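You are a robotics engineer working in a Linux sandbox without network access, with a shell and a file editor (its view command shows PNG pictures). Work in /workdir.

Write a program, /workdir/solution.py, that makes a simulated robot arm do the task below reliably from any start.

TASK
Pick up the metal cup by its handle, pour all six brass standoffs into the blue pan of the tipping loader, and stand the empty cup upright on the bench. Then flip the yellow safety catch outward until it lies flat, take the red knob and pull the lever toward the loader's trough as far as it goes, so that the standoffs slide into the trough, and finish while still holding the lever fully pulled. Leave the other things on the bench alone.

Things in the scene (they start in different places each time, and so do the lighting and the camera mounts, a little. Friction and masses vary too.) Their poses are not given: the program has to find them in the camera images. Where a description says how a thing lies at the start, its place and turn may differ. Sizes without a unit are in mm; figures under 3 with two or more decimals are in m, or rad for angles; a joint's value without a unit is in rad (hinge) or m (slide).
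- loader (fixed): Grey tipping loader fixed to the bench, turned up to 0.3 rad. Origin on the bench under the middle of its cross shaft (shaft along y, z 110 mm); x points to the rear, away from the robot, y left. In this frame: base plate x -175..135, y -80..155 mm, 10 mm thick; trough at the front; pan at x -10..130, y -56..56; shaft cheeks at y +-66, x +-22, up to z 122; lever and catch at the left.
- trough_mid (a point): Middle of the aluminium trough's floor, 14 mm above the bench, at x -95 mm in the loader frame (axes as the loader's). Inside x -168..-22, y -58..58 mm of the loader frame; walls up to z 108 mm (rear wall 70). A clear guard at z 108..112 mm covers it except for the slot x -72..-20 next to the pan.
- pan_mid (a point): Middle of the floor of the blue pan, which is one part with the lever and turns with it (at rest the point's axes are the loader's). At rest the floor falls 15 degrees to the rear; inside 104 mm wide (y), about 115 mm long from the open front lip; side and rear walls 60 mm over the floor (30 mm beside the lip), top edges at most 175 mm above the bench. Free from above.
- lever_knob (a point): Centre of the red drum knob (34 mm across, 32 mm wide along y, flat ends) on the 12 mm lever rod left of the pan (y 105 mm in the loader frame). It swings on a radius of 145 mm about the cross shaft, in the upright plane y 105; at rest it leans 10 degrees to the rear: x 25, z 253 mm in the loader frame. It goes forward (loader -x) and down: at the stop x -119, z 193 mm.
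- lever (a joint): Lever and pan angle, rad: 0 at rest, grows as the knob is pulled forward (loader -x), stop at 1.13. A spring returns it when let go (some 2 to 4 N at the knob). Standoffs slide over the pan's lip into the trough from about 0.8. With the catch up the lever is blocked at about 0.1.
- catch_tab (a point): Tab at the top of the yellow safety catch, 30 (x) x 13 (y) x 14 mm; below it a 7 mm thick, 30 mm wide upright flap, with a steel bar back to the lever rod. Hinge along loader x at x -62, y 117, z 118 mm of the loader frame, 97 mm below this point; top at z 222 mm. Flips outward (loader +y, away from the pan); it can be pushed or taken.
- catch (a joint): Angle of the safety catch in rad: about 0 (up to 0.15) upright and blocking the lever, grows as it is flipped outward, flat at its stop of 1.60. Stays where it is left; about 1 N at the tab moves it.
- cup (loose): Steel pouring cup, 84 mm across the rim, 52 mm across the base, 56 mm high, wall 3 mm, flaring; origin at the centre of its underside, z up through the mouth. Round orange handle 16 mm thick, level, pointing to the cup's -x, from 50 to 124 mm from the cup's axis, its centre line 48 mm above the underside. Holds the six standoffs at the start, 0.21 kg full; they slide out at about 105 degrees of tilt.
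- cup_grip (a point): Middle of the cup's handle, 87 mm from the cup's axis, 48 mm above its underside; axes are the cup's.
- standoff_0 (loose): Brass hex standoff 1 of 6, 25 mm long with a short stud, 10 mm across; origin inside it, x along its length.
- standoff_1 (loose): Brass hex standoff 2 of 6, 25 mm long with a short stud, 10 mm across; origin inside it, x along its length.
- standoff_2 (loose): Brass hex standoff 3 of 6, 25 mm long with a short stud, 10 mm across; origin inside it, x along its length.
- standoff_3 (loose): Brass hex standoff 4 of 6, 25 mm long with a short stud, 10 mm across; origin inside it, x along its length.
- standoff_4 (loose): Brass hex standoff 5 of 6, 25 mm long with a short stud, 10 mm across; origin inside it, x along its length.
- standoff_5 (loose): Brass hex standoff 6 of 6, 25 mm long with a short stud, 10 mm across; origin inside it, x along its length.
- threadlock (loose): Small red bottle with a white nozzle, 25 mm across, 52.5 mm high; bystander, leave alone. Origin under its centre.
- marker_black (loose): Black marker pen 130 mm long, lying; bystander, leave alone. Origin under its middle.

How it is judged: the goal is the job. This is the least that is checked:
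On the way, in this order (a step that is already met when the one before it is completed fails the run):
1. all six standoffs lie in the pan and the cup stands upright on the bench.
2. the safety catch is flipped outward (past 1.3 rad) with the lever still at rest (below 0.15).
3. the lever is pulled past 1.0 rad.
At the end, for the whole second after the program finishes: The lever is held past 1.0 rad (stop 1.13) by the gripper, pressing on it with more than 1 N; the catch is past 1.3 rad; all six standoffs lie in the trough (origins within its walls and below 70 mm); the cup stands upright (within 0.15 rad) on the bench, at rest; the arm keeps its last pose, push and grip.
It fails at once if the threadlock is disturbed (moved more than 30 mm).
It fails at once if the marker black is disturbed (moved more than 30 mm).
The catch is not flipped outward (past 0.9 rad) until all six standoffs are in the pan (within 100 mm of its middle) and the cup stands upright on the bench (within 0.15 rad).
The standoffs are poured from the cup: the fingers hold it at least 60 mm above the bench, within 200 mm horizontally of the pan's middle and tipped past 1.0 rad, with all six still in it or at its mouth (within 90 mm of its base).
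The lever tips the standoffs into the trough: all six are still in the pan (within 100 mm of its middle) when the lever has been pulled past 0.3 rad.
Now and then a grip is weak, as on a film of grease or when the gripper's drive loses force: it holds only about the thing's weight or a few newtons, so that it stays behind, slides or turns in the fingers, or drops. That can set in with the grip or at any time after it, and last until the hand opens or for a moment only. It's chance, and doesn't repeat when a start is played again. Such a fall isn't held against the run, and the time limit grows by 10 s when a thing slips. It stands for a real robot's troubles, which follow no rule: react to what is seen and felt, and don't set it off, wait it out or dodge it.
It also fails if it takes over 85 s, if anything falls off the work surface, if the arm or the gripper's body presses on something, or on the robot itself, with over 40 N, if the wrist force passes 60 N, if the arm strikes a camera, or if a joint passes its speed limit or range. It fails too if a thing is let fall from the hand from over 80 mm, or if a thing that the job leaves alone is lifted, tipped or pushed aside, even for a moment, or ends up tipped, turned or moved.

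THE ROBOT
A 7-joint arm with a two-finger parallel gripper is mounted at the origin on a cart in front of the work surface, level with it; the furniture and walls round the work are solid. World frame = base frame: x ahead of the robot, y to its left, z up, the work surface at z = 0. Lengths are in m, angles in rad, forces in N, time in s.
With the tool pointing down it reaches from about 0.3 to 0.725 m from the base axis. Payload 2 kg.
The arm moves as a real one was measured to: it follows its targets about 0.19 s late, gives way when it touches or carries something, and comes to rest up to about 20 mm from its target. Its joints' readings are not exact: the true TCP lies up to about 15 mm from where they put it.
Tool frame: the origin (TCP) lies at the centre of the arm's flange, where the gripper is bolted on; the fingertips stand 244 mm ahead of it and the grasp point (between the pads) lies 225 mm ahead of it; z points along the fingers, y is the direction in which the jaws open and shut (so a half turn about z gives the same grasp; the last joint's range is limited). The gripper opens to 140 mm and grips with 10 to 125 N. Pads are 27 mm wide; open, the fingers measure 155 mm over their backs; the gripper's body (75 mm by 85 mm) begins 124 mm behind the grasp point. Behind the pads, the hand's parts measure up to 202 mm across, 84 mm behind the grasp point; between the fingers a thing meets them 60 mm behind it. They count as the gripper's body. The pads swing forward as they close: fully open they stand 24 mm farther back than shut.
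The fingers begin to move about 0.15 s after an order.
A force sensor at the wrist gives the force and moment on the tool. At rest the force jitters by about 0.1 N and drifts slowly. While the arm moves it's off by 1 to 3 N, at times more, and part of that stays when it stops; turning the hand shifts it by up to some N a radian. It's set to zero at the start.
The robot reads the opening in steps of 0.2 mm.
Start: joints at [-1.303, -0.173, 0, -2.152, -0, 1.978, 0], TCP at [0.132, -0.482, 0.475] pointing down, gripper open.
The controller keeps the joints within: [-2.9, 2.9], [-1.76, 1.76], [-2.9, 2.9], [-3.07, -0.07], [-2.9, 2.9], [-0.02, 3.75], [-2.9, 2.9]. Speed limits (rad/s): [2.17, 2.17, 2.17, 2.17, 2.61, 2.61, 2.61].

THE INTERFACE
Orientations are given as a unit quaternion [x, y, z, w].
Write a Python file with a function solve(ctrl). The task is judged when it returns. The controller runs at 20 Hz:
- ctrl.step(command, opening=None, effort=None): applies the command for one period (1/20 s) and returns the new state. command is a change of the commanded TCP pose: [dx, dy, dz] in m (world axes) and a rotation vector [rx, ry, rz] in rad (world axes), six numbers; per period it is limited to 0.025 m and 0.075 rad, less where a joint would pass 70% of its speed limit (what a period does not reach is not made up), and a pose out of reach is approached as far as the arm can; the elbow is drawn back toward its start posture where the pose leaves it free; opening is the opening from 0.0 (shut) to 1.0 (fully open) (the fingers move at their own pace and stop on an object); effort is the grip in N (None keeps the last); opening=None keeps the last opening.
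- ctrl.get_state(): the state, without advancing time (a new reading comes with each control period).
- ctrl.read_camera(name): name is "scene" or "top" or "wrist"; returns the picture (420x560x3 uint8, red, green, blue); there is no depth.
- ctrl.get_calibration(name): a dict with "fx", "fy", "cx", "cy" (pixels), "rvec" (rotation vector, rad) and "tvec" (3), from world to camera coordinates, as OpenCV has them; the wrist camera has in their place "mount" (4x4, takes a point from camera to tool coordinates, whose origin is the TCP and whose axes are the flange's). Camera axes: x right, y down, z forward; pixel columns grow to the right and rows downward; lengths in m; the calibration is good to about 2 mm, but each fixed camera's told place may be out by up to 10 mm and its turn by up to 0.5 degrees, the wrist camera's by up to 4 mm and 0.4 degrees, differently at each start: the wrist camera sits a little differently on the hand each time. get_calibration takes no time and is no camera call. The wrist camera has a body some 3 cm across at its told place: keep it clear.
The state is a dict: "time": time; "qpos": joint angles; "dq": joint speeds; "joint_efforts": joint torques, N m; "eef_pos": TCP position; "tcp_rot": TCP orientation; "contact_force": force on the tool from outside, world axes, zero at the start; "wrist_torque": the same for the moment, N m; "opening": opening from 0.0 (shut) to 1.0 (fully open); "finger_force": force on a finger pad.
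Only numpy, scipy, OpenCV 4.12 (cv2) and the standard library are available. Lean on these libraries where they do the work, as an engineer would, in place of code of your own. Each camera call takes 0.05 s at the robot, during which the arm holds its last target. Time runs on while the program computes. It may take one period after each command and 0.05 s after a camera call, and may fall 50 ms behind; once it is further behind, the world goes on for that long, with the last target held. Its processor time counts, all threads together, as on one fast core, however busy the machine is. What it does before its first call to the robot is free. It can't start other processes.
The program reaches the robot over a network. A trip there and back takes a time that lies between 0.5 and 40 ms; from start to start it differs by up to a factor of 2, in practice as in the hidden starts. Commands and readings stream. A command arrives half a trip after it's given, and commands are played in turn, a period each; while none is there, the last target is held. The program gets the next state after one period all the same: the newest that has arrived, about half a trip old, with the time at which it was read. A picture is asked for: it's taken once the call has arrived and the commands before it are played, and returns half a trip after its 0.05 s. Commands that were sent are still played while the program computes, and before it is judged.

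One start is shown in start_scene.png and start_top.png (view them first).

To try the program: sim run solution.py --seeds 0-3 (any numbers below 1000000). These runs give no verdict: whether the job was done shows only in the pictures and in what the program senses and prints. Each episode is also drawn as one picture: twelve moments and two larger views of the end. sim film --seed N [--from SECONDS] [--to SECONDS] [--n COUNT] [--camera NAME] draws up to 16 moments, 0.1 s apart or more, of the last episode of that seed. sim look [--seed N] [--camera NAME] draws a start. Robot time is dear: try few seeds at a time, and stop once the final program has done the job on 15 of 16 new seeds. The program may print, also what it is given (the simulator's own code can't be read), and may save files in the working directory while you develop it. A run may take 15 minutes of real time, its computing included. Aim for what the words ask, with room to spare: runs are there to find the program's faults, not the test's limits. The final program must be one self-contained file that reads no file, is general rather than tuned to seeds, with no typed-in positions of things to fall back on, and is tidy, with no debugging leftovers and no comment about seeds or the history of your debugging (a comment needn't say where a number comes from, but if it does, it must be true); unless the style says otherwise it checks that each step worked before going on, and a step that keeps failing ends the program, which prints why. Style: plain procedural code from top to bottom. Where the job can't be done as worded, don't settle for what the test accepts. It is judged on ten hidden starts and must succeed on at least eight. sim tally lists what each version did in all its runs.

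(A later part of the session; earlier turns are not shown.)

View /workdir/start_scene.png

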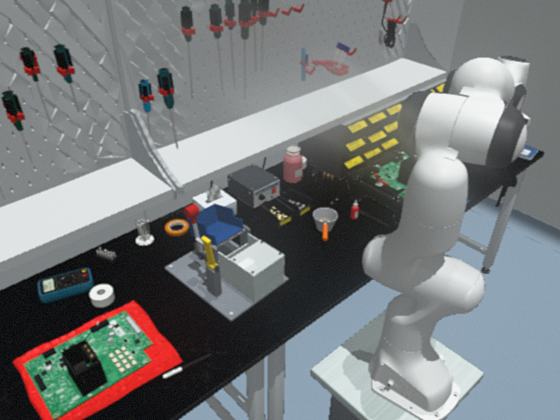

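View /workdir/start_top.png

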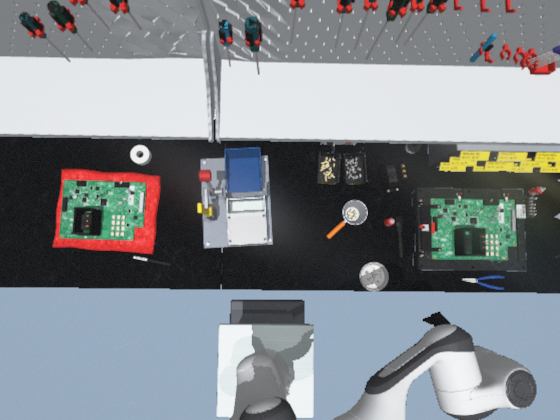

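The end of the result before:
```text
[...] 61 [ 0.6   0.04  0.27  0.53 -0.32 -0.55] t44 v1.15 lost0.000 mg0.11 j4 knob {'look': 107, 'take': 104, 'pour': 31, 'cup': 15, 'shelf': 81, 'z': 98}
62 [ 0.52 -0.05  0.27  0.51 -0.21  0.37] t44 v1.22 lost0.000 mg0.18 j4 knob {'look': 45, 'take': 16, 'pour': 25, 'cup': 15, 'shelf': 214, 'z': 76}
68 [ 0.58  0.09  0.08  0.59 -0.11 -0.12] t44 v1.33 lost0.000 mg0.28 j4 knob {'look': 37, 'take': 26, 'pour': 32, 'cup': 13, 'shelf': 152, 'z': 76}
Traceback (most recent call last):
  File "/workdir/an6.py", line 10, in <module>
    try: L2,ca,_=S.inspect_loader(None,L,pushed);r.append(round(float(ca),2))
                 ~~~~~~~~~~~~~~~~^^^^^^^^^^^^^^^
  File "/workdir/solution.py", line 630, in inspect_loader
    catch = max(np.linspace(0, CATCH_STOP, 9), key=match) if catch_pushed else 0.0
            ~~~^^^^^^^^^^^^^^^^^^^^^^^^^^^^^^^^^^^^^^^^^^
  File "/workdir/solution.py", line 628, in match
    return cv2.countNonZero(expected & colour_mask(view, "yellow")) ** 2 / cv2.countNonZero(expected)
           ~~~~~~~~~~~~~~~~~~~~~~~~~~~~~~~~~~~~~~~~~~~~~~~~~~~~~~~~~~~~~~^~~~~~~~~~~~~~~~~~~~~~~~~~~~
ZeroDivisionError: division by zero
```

```bash
cd /workdir; cat an6.py; cat solution_dev.py; cat fin.py; cat ed.py
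```

```text
from an import *
import cv2
S.rest=S.move=lambda *a:None
for k in(0,1,2,3,4,5,7,9,10,11,12,13,14,18,19):
    D=load(k);L=S.find_loader(view(D,0));o=[];n=0
    for i,(nm,im,s) in enumerate(D['shots']):
        if nm=='wrist' and s['opening']>.95:
            v=view(D,i);S.look_at=lambda *a:v;r=[]
            for pushed in ((False,),(False,True),(True,),(True,))[n]:
                try: L2,ca,_=S.inspect_loader(None,L,pushed);r.append(round(float(ca),2))
                except RuntimeError: r.append('X');L2=L
            L=L2;n+=1;o.append(r)
    print(k,o)
"""Pour the standoffs into the loader's pan, stand the cup down, open the catch, pull the lever.

Poses are 4x4 matrices in the base frame. The "hand" pose has the tool's axes and its origin at
the grasp point. Things are found by fitting the outlines of their coloured parts to the pictures:
roughly in the top camera, then closely in the wrist camera.
"""
import cv2
import numpy as np
from scipy.optimize import least_squares
from scipy.spatial.transform import Rotation

ATTEMPTS = 5

# Robot
PERIOD = 0.05
LAG_STEPS = 5                 # periods by which the arm trails its target
GRASP_DEPTH = 0.225           # flange to grasp point
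TIP_DEPTH = 0.019             # grasp point to fingertips
WRIST_DEPTH = 0.332           # last wrist bend to grasp point
STROKE = 0.140
SPEED, TURN_SPEED = 0.22, 0.7
JOINT_SPEED = 1.1             # well below the speed at which the controller cuts commands short
# Twist in degrees, length and offset of each link (modified Denavit-Hartenberg).
LINKS = [(0, 0, 0.333), (-90, 0, 0), (90, 0, 0.316), (90, 0.0825, 0),
         (-90, -0.0825, 0.384), (90, 0, 0), (90, 0.088, 0)]

# Cup
BASE_RADIUS, RIM_RADIUS, CUP_HEIGHT = 0.026, 0.042, 0.056
GRIP_RADIUS, HANDLE_HEIGHT = 0.080, 0.048
GRIP_LEANS = np.radians([(12, 18), (21, 9), (9, 14)])    # hand back and to the left, best first
GRIP_OPENING = 0.044
CUP_EFFORT = 80
CARRY_HEIGHT = 0.20
HANGING_DROOP = 1.15          # how far a cup that is free to turn in the fingers droops
POUR_SIDE = np.radians(63)    # the pouring lip lies this far to the right of the cup's x axis
# Tilt in degrees, then the lip in the loader frame: x (from the pouring point), y and z.
POUR_PATH = np.array([[65, -0.055, -0.022, 0.202], [88, -0.031, -0.013, 0.171], [95, -0.018, -0.011, 0.161],
                      [102, -0.004, -0.007, 0.155], [122, 0.0, 0.003, 0.150]])
START_TILT, SIGHTING_TILT, FULL_TILT = POUR_PATH[[0, 1, -1], 0]
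STANDOFF_AREA = 250           # mm^2 that one standoff covers when it lies

# Loader
SHAFT_HEIGHT, LEVER_LENGTH, LEVER_Y = 0.110, 0.145, 0.105
LEVER_LEAN, LEVER_STOP = np.radians(10), 1.13
CATCH_HINGE, CATCH_STOP = (-0.062, 0.117, 0.118), 1.60
SHELF_HEIGHT = 0.273          # top of the shelf that overhangs the back of the bench

HSV_RANGES = {
    "blue": [((102, 85, 45), (120, 255, 255))],
    "red": [((0, 95, 50), (4, 255, 255)), ((172, 95, 50), (180, 255, 255))],
    "yellow": [((21, 95, 60), (34, 255, 255))],
    "orange": [((7, 120, 80), (21, 255, 255)), ((22, 140, 248), (32, 255, 255))],  # yellow if overexposed
    "brass": [((14, 25, 70), (34, 170, 255))],
}
ANGLES = np.linspace(0, 2 * np.pi, 24, endpoint=False)
CIRCLE = np.c_[np.cos(ANGLES), np.sin(ANGLES)]


# ---------------------------------------------------------------- geometry

def shift(x=0.0, y=0.0, z=0.0):
    pose = np.eye(4)
    pose[:3, 3] = x, y, z
    return pose


def turn(x=0.0, y=0.0, z=0.0):
    """Pose turned by the rotation vector (x, y, z)."""
    pose = np.eye(4)
    pose[:3, :3] = cv2.Rodrigues(np.array([x, y, z], float))[0]
    return pose


def raised(pose, height):
    return shift(z=height) @ pose


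def placed(pose, position):
    """The pose's axes at another position."""
    return shift(*(position - pose[:3, 3])) @ pose


def difference(start, end):
    """Offset and rotation vector, in world axes, that lead from one pose to another."""
    rotation = Rotation.from_matrix(end[:3, :3] @ start[:3, :3].T)
    return np.r_[end[:3, 3] - start[:3, 3], rotation.as_rotvec()]


def apply(pose, points):
    return np.asarray(points) @ pose[:3, :3].T + pose[:3, 3]


def pointing_down(pitch):
    """Tool axes with the jaws along y and the fingers pitched from straight down toward +x."""
    return turn(y=-pitch) @ turn(x=np.pi)


def ring(radius, axis, centre):
    return np.insert(radius * CIRCLE, axis, 0.0, axis=1) + centre


def grid(xs, ys, zs):
    return np.stack(np.meshgrid(xs, ys, zs, indexing="ij"), axis=-1).reshape(-1, 3)


def lever_pose(angle):
    """Takes a point of the lever or pan at rest to where it is at this angle (loader frame)."""
    return shift(z=SHAFT_HEIGHT) @ turn(y=-angle) @ shift(z=-SHAFT_HEIGHT)


KNOB_CENTRE = apply(lever_pose(-LEVER_LEAN), (0, LEVER_Y, SHAFT_HEIGHT + LEVER_LENGTH))

# Points whose convex hull is a part's outline: pan, knob and trough in the loader frame with the
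# lever at rest, the catch about its hinge, handle and mouth in the cup's frame.
PAN = np.array([(x, y, z) for y in (-0.056, 0.056) for x, z in
                ((-0.006, 0.120), (0.113, 0.089), (0.128, 0.150), (0.043, 0.172), (-0.001, 0.151))])
DRUM = np.vstack([ring(0.017, 1, KNOB_CENTRE + (0, y, 0)) for y in (-0.016, 0.016)])
KNOB = np.vstack([DRUM, ring(0.0065, 2, (0.019, LEVER_Y, 0.219))])
CATCH = np.vstack([grid((-0.014, 0.014), (-0.006, 0.006), (0.090, 0.103)),
                   ring(0.010, 0, (-0.015, 0, 0)), ring(0.010, 0, (0.015, 0, 0))])
HANDLE = np.vstack([ring(0.008, 0, (x, 0, HANDLE_HEIGHT)) for x in (-0.124, -0.050)])
TROUGH_FLOOR = grid((-0.168, -0.030), (-0.056, 0.056), [0.020])
MOUTH = ring(RIM_RADIUS - 0.004, 2, (0, 0, CUP_HEIGHT))


# ---------------------------------------------------------------- vision

def take_view(arm, name):
    """A picture together with the pose and the intrinsics of its camera."""
    picture = arm["ctrl"].read_camera(name)
    calibration = arm["ctrl"].get_calibration(name)
    if name == "wrist":
        arm["state"] = arm["ctrl"].get_state()
        pose = hand_pose(arm) @ shift(z=-GRASP_DEPTH) @ calibration["mount"]
    else:
        pose = np.linalg.inv(shift(*calibration["tvec"]) @ turn(*calibration["rvec"]))
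    return {"rgb": picture, "hsv": cv2.cvtColor(picture, cv2.COLOR_RGB2HSV), "pose": pose,
            "focal": np.array([calibration["fx"], calibration["fy"]]),
            "centre": np.array([calibration["cx"], calibration["cy"]])}


def project(view, points):
    local = (points - view["pose"][:3, 3]) @ view["pose"][:3, :3]
    return local[:, :2] / np.maximum(local[:, 2:], 0.01) * view["focal"] + view["centre"]


def back_project(view, pixels, height):
    """Where the pixels' rays meet the level plane at this height."""
    rays = np.c_[(pixels - view["centre"]) / view["focal"], np.ones(len(pixels))]
    rays = rays @ view["pose"][:3, :3].T
    origin = view["pose"][:3, 3]
    return origin + rays * (height - origin[2]) / rays[:, 2:]


def pixel_size(view, points):
    return np.linalg.norm(points.mean(axis=0) - view["pose"][:3, 3]) / view["focal"][0]


def colour_mask(view, colour):
    return sum(cv2.inRange(view["hsv"], low, high) for low, high in HSV_RANGES[colour])


def hull_mask(view, points, margin=0.0):
    """Mask of the points' projected hull, grown by a margin in metres."""
    pixels = project(view, points)[:, None] + CIRCLE * margin / pixel_size(view, points)
    mask = np.zeros(view["hsv"].shape[:2], np.uint8)
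    cv2.fillConvexPoly(mask, cv2.convexHull(np.round(pixels.reshape(-1, 2)).astype(np.int32)), 255)
    return mask


def colour_area(view, colour, points):
    """Area in mm^2 that has the colour within the points' hull."""
    count = cv2.countNonZero(colour_mask(view, colour) & hull_mask(view, points))
    return count * (1000 * pixel_size(view, points)) ** 2


def blobs(mask, least_area):
    """Pixel coordinates of the mask's blobs, largest first."""
    _, labels, stats, _ = cv2.connectedComponentsWithStats(mask)
    areas = stats[1:, cv2.CC_STAT_AREA]
    return [cv2.findNonZero((labels == i + 1).view(np.uint8))[:, 0].astype(float)
            for i in np.argsort(-areas) if areas[i] >= least_area]


def extents(pixels):
    """How far the pixels reach in each direction of CIRCLE: a description of their outline."""
    return (pixels @ CIRCLE.T).max(axis=0)


def seen_outline(view, colour, points, margin):
    """Extents of the sizeable blob of this colour that is nearest to the points, or None."""
    expected = hull_mask(view, points)
    found = blobs(colour_mask(view, colour) & hull_mask(view, points, margin), cv2.countNonZero(expected) / 8)
    if not found:
        return None
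    middle = project(view, points).mean(axis=0)
    return extents(min(found, key=lambda pixels: np.linalg.norm(pixels.mean(axis=0) - middle))) + 0.3


def fit_outlines(view, parts, spread, margins):
    """Fit offsets, starting at zero, so that parts(offsets), a list of (colour, points), match the view.

    Each pass looks for the colours within a margin of the last estimate; `spread` says how large the
    offsets are likely to be. Returns them and the median misfit in pixels, infinite if a part is unseen.
    """
    offsets = np.zeros(len(spread))
    for margin in margins:
        outlines = [seen_outline(view, colour, points, margin) for colour, points in parts(offsets)]
        if any(outline is None for outline in outlines):
            return offsets, np.inf

        def misfit(trial):
            errors = [extents(project(view, points)) - outline
                      for (_, points), outline in zip(parts(trial), outlines)]
            return np.concatenate(errors + [trial / spread])

        result = least_squares(misfit, offsets, loss="soft_l1", x_scale=spread, ftol=1e-3, max_nfev=25)
        offsets = result.x
    return offsets, np.median(np.abs(result.fun[:-len(spread)]))


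def catch_points(loader, catch):
    return apply(loader @ shift(*CATCH_HINGE) @ turn(x=-catch), CATCH)


def fit_loader(view, loader, catch, margins, slack):
    """Refine the loader's pose and the catch's angle; also returns the misfit.

    `slack` is the freedom in height (m) and tilt (rad) that takes up errors of the camera's own pose.
    """
    def parts(p):
        pose = loader @ shift(*p[:3]) @ shift(z=0.18) @ turn(*p[3:6]) @ shift(z=-0.18)
        return [("blue", apply(pose, PAN)), ("red", apply(pose, KNOB)),
                ("yellow", catch_points(pose, catch + p[6]))]

    p, misfit = fit_outlines(view, parts, (0.05, 0.05, slack, slack, slack, 0.3, 0.2), margins)
    return loader @ shift(*p[:3]) @ turn(z=p[5]), catch + p[6], misfit


def find_loader(top):
    """The loader's pose from the top view, starting from the largest blue thing within reach."""
    for pixels in blobs(colour_mask(top, "blue"), 300):
        x, y, _ = back_project(top, pixels, 0.13).mean(axis=0)
        if x > 0.25 and np.hypot(x, y) < 0.85:
            loader, _, misfit = fit_loader(top, shift(x - 0.055, y), 0.0, (0.06, 0.02, 0.006), 0.0005)
            if misfit < 3:
                return loader
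    raise RuntimeError("the loader is not to be seen")


def shelf_gap(top, loader):
    """Distance along world x from the loader's origin to the front edge of the white shelf."""
    gaps = np.arange(0.0, 0.28, 0.001)
    points = grid(gaps, np.linspace(-0.3, 0.3, 31), [SHELF_HEIGHT]) + (*loader[:2, 3], 0)
    pixels = project(top, points).astype(np.float32).reshape(len(gaps), -1, 2)
    brightness = np.median(cv2.remap(top["hsv"][:, :, 2], pixels, None, cv2.INTER_LINEAR), axis=1)
    return gaps[np.flatnonzero(brightness < 0.75 * brightness[-1]).max(initial=0)]


def mouth_brightness(view, cup):
    return np.percentile(view["hsv"][:, :, 2][hull_mask(view, apply(cup, MOUTH)) > 0], 15)


def find_cup(top):
    """The cup's pose from the top view: an orange bar with a bright bowl, or brass, at one end."""
    for pixels in blobs(colour_mask(top, "orange"), 40):
        points = back_project(top, pixels, HANDLE_HEIGHT)[:, :2]
        middle = points.mean(axis=0)
        variances, axes = np.linalg.eigh(np.cov(points.T))
        if np.hypot(*middle) < 0.75 and 0.05 < np.sqrt(12 * variances[1]) < 0.10:
            cups = [shift(*middle) @ turn(z=np.arctan2(y, x)) @ shift(x=-HANDLE[:, 0].mean())
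                    for x, y in (axes[:, 1], -axes[:, 1])]
            return max(cups, key=lambda cup: mouth_brightness(top, cup)
                       + 4 * colour_area(top, "brass", apply(cup, MOUTH)))
    raise RuntimeError("the cup is not to be seen")


def brass_in_trough(view, loader):
    """Area in mm^2 of the trough's floor that looks yellower than the rest: the guard pales the brass."""
    floor = apply(loader, TROUGH_FLOOR)
    yellowness = cv2.GaussianBlur(view["rgb"] @ np.float32([0.5, 0.5, -1]), (0, 0), 1.5)
    values = yellowness[(hull_mask(view, floor) > 0) & (view["hsv"][:, :, 2] > 120)]
    return np.count_nonzero(values > np.median(values) + 4.5) * (1000 * pixel_size(view, floor)) ** 2


def handle_ends(view, hand):
    """First and last picture row of the handle between the fingers, or None."""
    strip = hull_mask(view, apply(hand, grid((-0.07, 0.06), (-0.003, 0.003), [0.0])))
    solid = cv2.morphologyEx(colour_mask(view, "orange"), cv2.MORPH_OPEN, np.ones((5, 5), np.uint8))
    found = blobs(solid & strip, 50)
    return np.array([found[0][:, 1].min(), found[0][:, 1].max()]) if found else None


# ---------------------------------------------------------------- motion

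def hand_pose(arm):
    pose = shift(*arm["state"]["eef_pos"])
    pose[:3, :3] = Rotation.from_quat(arm["state"]["tcp_rot"]).as_matrix()
    return pose @ shift(z=GRASP_DEPTH)


def target(arm):
    return arm["targets"][-1]


def finger_gap(arm):
    return arm["state"]["opening"] * STROKE


def force(arm):
    return np.array(arm["state"]["contact_force"])


def set_fingers(arm, opening, effort=None):
    arm["opening"] = opening
    arm["effort"] = effort or arm["effort"]


def step(arm, hand, servo):
    """Command a hand pose for one period. With `servo`, slow motion trims out the arm's offset."""
    targets = arm["targets"]
    targets.append(hand)
    if servo:
        speed = np.linalg.norm(hand[:3, 3] - targets[-2 - LAG_STEPS][:3, 3]) / (PERIOD * (LAG_STEPS + 1))
        error = (targets[-1 - LAG_STEPS][:3, 3] - hand_pose(arm)[:3, 3]) / (1 + (speed / 0.08) ** 2)
        arm["drift"] = np.clip(arm["drift"] + 0.13 * error, -0.03, 0.03)
        arm["trim"] = arm["drift"] + 0.5 * error
    tcp = shift(*arm["trim"]) @ hand @ shift(z=-GRASP_DEPTH)
    arm["state"] = arm["ctrl"].step(difference(arm["tcp"], tcp), arm["opening"] / STROKE, arm["effort"])
    arm["tcp"] = tcp


def pace(arm, hand):
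    """The share of the way to this pose that fits into one period at JOINT_SPEED."""
    frame, columns = np.eye(4), []
    for (twist, length, offset), angle in zip(LINKS, arm["state"]["qpos"]):
        frame = frame @ turn(x=np.radians(twist)) @ shift(length, 0, offset) @ turn(z=angle)
        columns.append(np.r_[np.cross(frame[:3, 2], hand_pose(arm)[:3, 3] - frame[:3, 3]), frame[:3, 2]])
< truncated lines 352-453 >
...s_empty(arm):
    return finger_gap(arm) < 0.006


def grip_fails(arm):
    return fingers_empty(arm) or arm["state"]["finger_force"] < arm["effort"] / 2


def slipped_cup(held, slide, droop):
    """The cup's pose in the hand after sliding outward and drooping about the pads."""
    pads = shift(-GRIP_RADIUS, 0, HANDLE_HEIGHT)
    return held["cup"] @ pads @ turn(y=droop) @ shift(x=slide) @ np.linalg.inv(pads)


def measure_slip(arm, held):
    """Slide and droop of the cup since it was taken, from the handle's ends in the wrist picture."""
    view, hand = take_view(arm, "wrist"), hand_pose(arm)
    ends = handle_ends(view, hand)
    if ends is None:
        return 0.0, HANGING_DROOP
    change = ends - held["ends"]
    if np.abs(change).max() <= 3:
        return 0.0, 0.0

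    def rows(slip):
        row = project(view, apply(hand @ slipped_cup(held, *slip), HANDLE))[:, 1]
        return np.array([row.min(), row.max()])

    def misfit(slip):
        return np.r_[rows(slip) - rows((0, 0)) - change, slip[0] / 0.0015]

    slide, droop = least_squares(misfit, (0, 0), x_scale=(0.01, 0.1)).x
    print("slip px", change, arm["state"]["finger_force"], slide, droop)  # DEV
    return slide, droop


def fit_to_pour(arm, held):
    """Bring held["slip"] up to date. True if the cup is still held well enough to pour from."""
    slide, droop = held["slip"] = measure_slip(arm, held)
    return not fingers_empty(arm) and abs(slide) < 0.012 and abs(droop) < 0.25


def take_cup(arm, cup, loader):
    """Grip the handle and try a short lift. Returns how the cup is held, or None if it slips."""
    grip = handle_grip(cup, loader)
    set_fingers(arm, GRIP_OPENING, CUP_EFFORT)
    move(arm, grip @ shift(z=-0.045))
    move(arm, grip, 0.06)
    settle(arm)
    set_fingers(arm, 0.0)
    hold(arm, 0.7)
    view, hand = take_view(arm, "wrist"), hand_pose(arm)
    # Closing has drawn the handle to the middle of the jaws.
    in_hand = shift(y=-apply(np.linalg.inv(hand), grip[:3, 3])[1]) @ np.linalg.inv(hand) @ cup
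    held = {"grip": hand, "cup": in_hand, "ends": handle_ends(view, hand), "slip": (0.0, 0.0)}
    if held["ends"] is not None and not grip_fails(arm):
        move(arm, raised(grip, 0.03), until=lambda: grip_fails(arm))
        hold(arm, 0.3, True)
        if not any(measure_slip(arm, held)) and not grip_fails(arm):
            return held
        move(arm, grip, 0.05)
        hold(arm, 0.3)
    release_cup(arm)
    return None


def release_cup(arm):
    set_fingers(arm, GRIP_OPENING)
    hold(arm, 0.6)
    move(arm, target(arm) @ shift(z=-0.045))


def pouring_pose(spot, tilt):
    """The cup, tipped to the robot's right by `tilt` degrees, with its lip on POUR_PATH."""
    lip = [np.interp(tilt, POUR_PATH[:, 0], POUR_PATH[:, i]) for i in (1, 2, 3)]
    return (shift(*apply(spot, lip)) @ turn(z=-np.pi / 2) @ turn(y=np.radians(tilt))
            @ shift(-RIM_RADIUS, 0, -CUP_HEIGHT) @ turn(z=POUR_SIDE))


def reading_error(arm, loader, catch):
    """The joints' readings err differently in each posture: how far the loader now seems to be off."""
    view = take_view(arm, "wrist")
    offset, misfit = fit_outlines(view, lambda p: [("yellow", catch_points(loader, catch) + p)],
                                  (0.01, 0.005, 0.01), (0.025, 0.008))
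    print("sight", offset.round(4), round(misfit, 2))  # DEV
    return offset if misfit < 1 and np.linalg.norm(offset) < 0.03 else np.zeros(3)


def pour(arm, held, loader, catch, shelf):
    """Tip the cup over the pan and bring it back over its place.

    Turns back early, and returns False, if the grip fails before the standoffs start to slide.
    """
    spot = loader @ shift(x=min(0.064, shelf - 0.014))
    carrying = raised(held["grip"], CARRY_HEIGHT)
    error = np.zeros(3)

    def tipped(tilt):
        return shift(*error) @ pouring_pose(spot, tilt) @ np.linalg.inv(slipped_cup(held, *held["slip"]))

    def carry(goal):
        return not move(arm, goal, until=lambda: grip_fails(arm)) and fit_to_pour(arm, held)

    if not carry(carrying):
        return False
    poured = False
    beside_pan = tipped(START_TILT)
    if carry(beside_pan):
        if any(held["slip"]):
            move(arm, tipped(START_TILT))
        failed = follow(arm, tipped, START_TILT, SIGHTING_TILT, 1.0, until=lambda: grip_fails(arm))
        hold(arm, 0.4, True)
        poured = not failed and fit_to_pour(arm, held)
        if poured:
            error = reading_error(arm, loader, catch)
            move(arm, tipped(SIGHTING_TILT))
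            follow(arm, tipped, SIGHTING_TILT, FULL_TILT, 2.0)
            hold(arm, 0.6, True)
            follow(arm, tipped, FULL_TILT, START_TILT, 1.9)
        else:
            move(arm, beside_pan)
    move(arm, carrying)
    return poured


def stand_cup(arm, held):
    """Put the cup back on its place. Returns False if it has fallen out of the hand.

    A cup that droops lands on the far edge of its base and is rolled upright about that edge.
    """
    if grip_fails(arm):
        hold(arm, 0.5)    # the cup may still be swinging down
    if fingers_empty(arm):
        return False
    slide, droop = measure_slip(arm, held)
    if slide or droop:
        print(f"The cup has slipped: it droops by {droop:.2f} rad.")
    edge = held["grip"] @ held["cup"] @ shift(x=BASE_RADIUS)

    def leaning(angle):
        pads = apply(edge @ turn(y=angle), (-BASE_RADIUS - GRIP_RADIUS, 0, HANDLE_HEIGHT))
        return placed(held["grip"], pads)

    move(arm, raised(leaning(droop), 0.02 + 0.03 * abs(droop)), until=lambda: fingers_empty(arm))
    hold(arm, 0.6, True)
    hanging = force(arm)
    move(arm, raised(leaning(droop), -0.008), 0.025, False, lambda: force(arm)[2] > hanging[2] + 2.5)
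    if droop > 0.25:
        # Starting from a steeper angle than was seen draws the cup back before it is pressed down.
        steepest = min(droop + 0.2, HANGING_DROOP)
        touch = target(arm)[:3, 3] - leaning(steepest)[:3, 3]
        follow(arm, lambda angle: shift(*(touch * (1, 1, angle / steepest))) @ leaning(angle),
               steepest, 0.0, 2 * steepest, False, lambda: np.linalg.norm(force(arm) - hanging) > 14)
    hold(arm, 0.3)
    print("down", (hand_pose(arm) - held["grip"])[:3, 3].round(4), force(arm) - hanging)  # DEV
    dropped = fingers_empty(arm)
    release_cup(arm)
    return not dropped


def empty_cup(arm, cup, loader, catch, shelf):
    """Pour until the cup stands empty on the bench."""
    cup, _ = inspect_cup(arm, cup)
    for _ in range(ATTEMPTS):
        held = take_cup(arm, cup, loader)
        poured = held is not None and pour(arm, held, loader, catch, shelf)
        if held is None:
            print("The grip on the handle did not hold.")
        elif not stand_cup(arm, held):
            print("The cup has dropped out of the fingers.")
            inspect_loader(arm, loader)    # takes the arm out of the top camera's way
            cup = find_cup(take_view(arm, "top"))
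        cup, has_brass = inspect_cup(arm, cup)
        if poured and not has_brass:
            return
    raise RuntimeError("the cup could not be emptied")


# ---------------------------------------------------------------- the loader

def lever_pitch(loader):
    """The hand leans back from the shelf at a far loader and stands upright at a near one."""
    return np.interp(loader[0, 3], (0.50, 0.63), (0.0, 0.5))


def inspect_loader(arm, loader, catch_pushed=False):
    """Look down on the loader from above its lever. Returns its pose, the catch's angle and the view."""
    spot = loader @ shift(0.02, 0.05, 0.18) @ turn(x=-0.1) @ pointing_down(lever_pitch(loader))
    view = look_at(arm, spot, 0.41, STROKE)

    def match(angle):
        expected = hull_mask(view, catch_points(loader, angle))
        return cv2.countNonZero(expected & colour_mask(view, "yellow")) ** 2 / cv2.countNonZero(expected)

    catch = max(np.linspace(0, CATCH_STOP, 9), key=match) if catch_pushed else 0.0
    loader, catch, misfit = fit_loader(view, loader, catch, (0.04, 0.015, 0.006), 0.01)
    print("loader", loader[:3, 3].round(4), round(catch, 2), round(misfit, 2), round(colour_area(view, "brass", apply(loader, PAN))))  # DEV
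    if misfit > 2:
        raise RuntimeError("the loader does not match its model in the wrist picture")
    return loader, catch, view


def push_catch(arm, loader, catch):
    """Sweep the catch outward and down with the shut fingertips, keeping below the step of its tab."""
    def pushing(angle):
        radius = np.interp(angle, (0, CATCH_STOP), (0.085, 0.079))
        tip = apply(shift(*CATCH_HINGE) @ turn(x=-angle), (0, -0.004, radius)) - (0, 0.0075, 0)
        return loader @ shift(*tip) @ pointing_down(lever_pitch(loader) / 4) @ shift(z=-TIP_DEPTH)

    first = catch - 0.22
    set_fingers(arm, 0.0, 40)
    move(arm, raised(pushing(first), 0.07), 0.15)
    move(arm, pushing(first), 0.08)
    settle(arm, 0.003)
    free = force(arm)

    def pressing():
        return force(arm)[2] > free[2] + 4 or np.linalg.norm(force(arm) - free) > 10

    if not follow(arm, pushing, first, CATCH_STOP + 0.08, 2.8, until=pressing):
        hold(arm, 0.4, until=pressing)
    print("catch", (force(arm) - free).round(1), apply(np.linalg.inv(loader), apply(hand_pose(arm), (0, 0, TIP_DEPTH))).round(4))  # DEV
    arm["trim"] = arm["drift"] = np.zeros(3)
    move(arm, placed(target(arm), hand_pose(arm)[:3, 3] + loader[:3, :3] @ (0, -0.003, 0.03)), 0.06, False)


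def open_catch(arm, loader, catch):
    """Push until the catch lies flat. Returns the loader's pose as last seen."""
    for _ in range(ATTEMPTS):
        push_catch(arm, loader, catch)
        loader, catch, _ = inspect_loader(arm, loader, catch_pushed=True)
        if catch > CATCH_STOP - 0.12:
            return loader
    raise RuntimeError(f"the catch stays at {catch:.2f} rad")


def lever_angle(arm, loader):
    """The lever's angle, from where the wrist camera sees the knob near its stop."""
    view = take_view(arm, "wrist")
    drum = apply(lever_pose(LEVER_STOP), DRUM)
    offset, misfit = fit_outlines(view, lambda p: [("red", apply(loader, drum + p))],
                                  (0.03, 0.03, 0.03), (0.03, 0.008))
    x, _, z = apply(lever_pose(LEVER_STOP), KNOB_CENTRE) + offset
    print("knob", offset.round(4), round(misfit, 2), LEVER_LEAN - np.arctan2(x, z - SHAFT_HEIGHT), round(brass_in_trough(view, loader)))  # DEV
    return LEVER_LEAN - np.arctan2(x, z - SHAFT_HEIGHT) if misfit < 3 else 0.0


def pull_knob(arm, loader, shelf):
    """Grip the knob's flat ends, lightly enough for it to turn, and pull. True if held at the stop."""
    room = shelf - (loader[:3, :3] @ KNOB_CENTRE)[0]
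    short = np.interp(room, (0.02, 0.045), (0.012, 0.0))    # keeps the fingertips off the shelf
    axes = loader @ pointing_down(lever_pitch(loader))
    onward = (loader @ turn(y=LEVER_LEAN - LEVER_STOP))[:3, :3] @ (-1, 0, 0)

    def holding(angle):
        return placed(axes, apply(loader @ lever_pose(angle), KNOB_CENTRE)) @ shift(-short / 2, 0, -short)

    def lost():
        return finger_gap(arm) < 0.026

    def pull():
        return (free - force(arm)) @ onward

    set_fingers(arm, 0.060, 25)
    move(arm, holding(0) @ shift(z=-0.055), 0.15)
    move(arm, holding(0), 0.07)
    settle(arm)
    free = force(arm)
    set_fingers(arm, 0.0)
    hold(arm, 0.7)
    if grip_fails(arm) or lost():
        return False
    if follow(arm, holding, 0, LEVER_STOP, 3.0, False,
              lambda: lost() or np.linalg.norm(force(arm) - free) > 25):
        return False
    # The arm gives way, so its target has to lead on until the stop is felt.
    drag = pull()
    move(arm, shift(*(0.07 * onward)) @ target(arm), 0.04, False, lambda: lost() or pull() > drag + 4)
    set_fingers(arm, 0.0, 50)
    hold(arm, 1.0, until=lost)
    print("pull", drag, pull(), finger_gap(arm), arm["state"]["finger_force"])  # DEV
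    at_stop = lever_angle(arm, loader) > LEVER_STOP - 0.06 and pull() > drag + 2
    return at_stop and not grip_fails(arm) and not lost()


def pull_lever(arm, loader, shelf):
    """Pull until the knob is held at the stop. Returns the loader's pose as last seen."""
    for _ in range(ATTEMPTS):
        if pull_knob(arm, loader, shelf):
            return loader
        print("The knob was not held at the stop.")
        set_fingers(arm, 0.060)
        hold(arm, 0.6)
        move(arm, target(arm) @ shift(z=-0.055))
        loader, _, _ = inspect_loader(arm, loader, catch_pushed=True)
    raise RuntimeError("the lever could not be held at its stop")


def solve(ctrl):
    arm = {"ctrl": ctrl, "state": ctrl.get_state(), "opening": STROKE, "effort": 40,
           "trim": np.zeros(3), "drift": np.zeros(3)}
    arm["targets"] = [hand_pose(arm)] * (LAG_STEPS + 1)
    arm["tcp"] = hand_pose(arm) @ shift(z=-GRASP_DEPTH)
    try:
        top = take_view(arm, "top")
        loader, cup = find_loader(top), find_cup(top)
        shelf = shelf_gap(top, loader)
        print("top", loader[:2, 3].round(3), np.arctan2(loader[1, 0], loader[0, 0]).round(2), shelf, cup[:2, 3].round(3), np.arctan2(cup[1, 0], cup[0, 0]).round(2))  # DEV
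        loader, catch, _ = inspect_loader(arm, loader)

        empty_cup(arm, cup, loader, catch, shelf)
        loader, catch, view = inspect_loader(arm, loader)
        # The six overlap, and the walls hide parts of them.
        if colour_area(view, "brass", apply(loader, PAN)) < 2.8 * STANDOFF_AREA:
            raise RuntimeError("the cup is empty, but the standoffs are not all in the pan")

        loader = open_catch(arm, loader, catch)
        loader = pull_lever(arm, loader, shelf)
        if brass_in_trough(take_view(arm, "wrist"), loader) < 2 * STANDOFF_AREA:
            raise RuntimeError("the lever is held at its stop, but the standoffs are not seen in the trough")
        print("Done: the standoffs are in the trough and the lever is held at its stop.")
    except RuntimeError as reason:
        print(f"Stopped: {reason}.")
# end views of the drawn episodes: wrist, brass-enhanced wrist, top
import sys,glob,cv2,numpy as np,os
rows=[]
for k in sys.argv[1:]:
    f=max(glob.glob(f'pics/film_*_{k}.png'),key=os.path.getmtime);im=cv2.imread(f);w=im[675:,:600];t=im[675:,600:]
    y=cv2.GaussianBlur(w.astype(np.float32)@np.float32([-1,.5,.5]),(0,0),.6);y=cv2.cvtColor(np.clip(y*9+50,0,255).astype(np.uint8),cv2.COLOR_GRAY2BGR)
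    r=np.hstack([w[60:400,:560],cv2.resize(y[80:307,40:290],(375,340)),cv2.resize(t[130:330,130:450],(544,340))]);cv2.putText(r,k,(5,25),0,.9,(0,255,0),2);rows.append(r)
cv2.imwrite('m0.png',np.vstack(rows))
import re
s=open('solution.py').read()
def rep(a,b):
    global s
    assert s.count(a)==1,a
    s=s.replace(a,b)
def repfn(name,new):
    global s
    m=re.search(r'^def %s\(.*?(?=\n\n\n)'%name,s,re.S|re.M);s=s[:m.start()]+new.strip('\n')+s[m.end():]
def save(): open('solution.py','w').write(s)
```

```bash
cd /workdir; cp solution_dev.py solution.py; python3 - <<'E'
from ed import *
rep('''        expected = hull_mask(view, catch_points(loader, angle))
        return cv2.countNonZero(expected & colour_mask(view, "yellow")) ** 2 / cv2.countNonZero(expected)
''','''        expected = hull_mask(view, catch_points(loader, angle))
        overlap = cv2.countNonZero(expected & colour_mask(view, "yellow"))
        return overlap ** 2 / max(cv2.countNonZero(expected), 1)
''')
save()
E
cp solution.py solution_dev.py; sed -i 's/for k in(0,1,2,3,4,5,/for k in(5,/' an6.py; python3 an6.py 2>&1 | grep -v '^loader'; grep -v '# DEV' solution_dev.py > solution.py; sed -n 345,456p solution.py
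```

```text
5 [[0.1], [0.1, 0.1], [1.58]]
7 [[0.05], [0.05, 0.05], [1.59]]
9 [[0.12], [0.12, 0.12], [1.61]]
10 [[0.04], [0.04, 0.04], [1.61]]
11 [[0.06], [0.06, 0.06], [1.64]]
12 [[0.03], [0.04, 0.04], [1.6]]
13 [[0.05], [0.06, 0.06], [1.59]]
14 [[0.1], [0.1, 0.1], [1.62]]
18 [[0.03], [0.03, 0.03], [1.6], [1.6]]
19 [[0.12], [0.12, 0.12], [1.6], [1.6]]
    def eased(u):
        return path(first + (last - first) * u * u * (3 - 2 * u))

    progress = 0.0
    while progress < 1 - 1e-6:
        stride = min(PERIOD / seconds, 1 - progress)
        progress += stride * pace(arm, eased(progress + stride))
        step(arm, eased(progress), servo)
        if until and until():
            return True
    return False


def move(arm, goal, speed=SPEED, servo=True, until=None):
    start = target(arm)
    offset, rotation = np.split(difference(start, goal), 2)
    flange_offset = (goal - start) @ (0, 0, -GRASP_DEPTH, 1)
    seconds = max(np.linalg.norm(offset) / speed, np.linalg.norm(flange_offset) / SPEED,
                  np.linalg.norm(rotation) / TURN_SPEED, 0.4)
    return follow(arm, lambda u: placed(turn(*(u * rotation)) @ start, start[:3, 3] + u * offset),
                  0, 1, seconds, servo, until)


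def hold(arm, seconds, servo=False, until=None):
    for _ in range(round(seconds / PERIOD)):
        step(arm, target(arm), servo)
        if until and until():
            return True
    return False


def settle(arm, tolerance=0.002):
    """Wait until the hand is on its target."""
    def error():
        return np.linalg.norm(hand_pose(arm)[:3, 3] - target(arm)[:3, 3])

    hold(arm, 0.3, True)
    if not hold(arm, 1.2, True, lambda: error() < tolerance) and error() > 0.015:
        raise RuntimeError(f"the hand stays {1000 * error():.0f} mm from where it should be")


def rest(arm):
    """Wait until the arm stands still."""
    hold(arm, 0.3)
    hold(arm, 0.6, until=lambda: np.abs(arm["state"]["dq"]).max() < 0.02)


def look_at(arm, spot, distance, opening):
    """A wrist picture centred on the spot's origin, with the hand turned as the spot's axes are."""
    mount = arm["ctrl"].get_calibration("wrist")["mount"]
    goal = spot @ shift(*-apply(shift(z=-GRASP_DEPTH) @ mount, (0, 0, distance)))
    climb = goal[2, 3] - target(arm)[2, 3]
    if climb > 0.06:
        move(arm, raised(target(arm), climb - 0.04))
    set_fingers(arm, opening)
    if climb < -0.06:
        move(arm, raised(goal, -climb - 0.04))
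    move(arm, goal)
    rest(arm)
    return take_view(arm, "wrist")


# ---------------------------------------------------------------- the cup

def inspect_cup(arm, cup):
    """Look at the cup from above. Returns its pose and whether there is brass in it."""
    view = look_at(arm, cup @ shift(-0.025, 0, HANDLE_HEIGHT) @ pointing_down(0), 0.35, 0.12)

    def moved(p):
        return cup @ shift(*p[:3]) @ turn(z=p[3])

    p, misfit = fit_outlines(view, lambda p: [("orange", apply(moved(p), HANDLE))],
                             (0.05, 0.05, 0.008, 0.5), (0.07, 0.03, 0.008))
    cup = moved(p)
    bench_brightness = np.percentile(view["hsv"][:, :, 2], 40)
    if misfit > 1.5 or abs(cup[2, 3]) > 0.022 or mouth_brightness(view, cup) < 1.6 * bench_brightness:
        raise RuntimeError("the cup does not stand upright on the bench")
    return cup, colour_area(view, "brass", apply(cup, MOUTH)) > STANDOFF_AREA / 12


def handle_grip(cup, loader):
    """The hand leans away from the pouring side, so that the wrist stays above the bench while pouring.

    Takes the lean that least crowds the wrist against the robot's base or the knuckles against the loader.
    """
    def crowding(grip):
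        wrist = apply(grip, (0, 0, -WRIST_DEPTH))
        knuckle = apply(np.linalg.inv(loader) @ grip, (0, -0.078, -0.084))
        return max(0.325 - np.hypot(*wrist[:2]), knuckle[1] + 0.095, 0.0)

    handle = cup @ shift(-GRIP_RADIUS, 0, HANDLE_HEIGHT)
    return min((handle @ turn(x=-left) @ pointing_down(back) for back, left in GRIP_LEANS), key=crowding)


def fingers_empty(arm):
    return finger_gap(arm) < 0.006


def grip_fails(arm):
    return fingers_empty(arm) or arm["state"]["finger_force"] < arm["effort"] / 2


def slipped_cup(held, slide, droop):
    """The cup's pose in the hand after sliding outward and drooping about the pads."""
    pads = shift(-GRIP_RADIUS, 0, HANDLE_HEIGHT)
    return held["cup"] @ pads @ turn(y=droop) @ shift(x=slide) @ np.linalg.inv(pads)


def measure_slip(arm, held):
    """Slide and droop of the cup since it was taken, from the handle's ends in the wrist picture."""
    view, hand = take_view(arm, "wrist"), hand_pose(arm)
    ends = handle_ends(view, hand)
```

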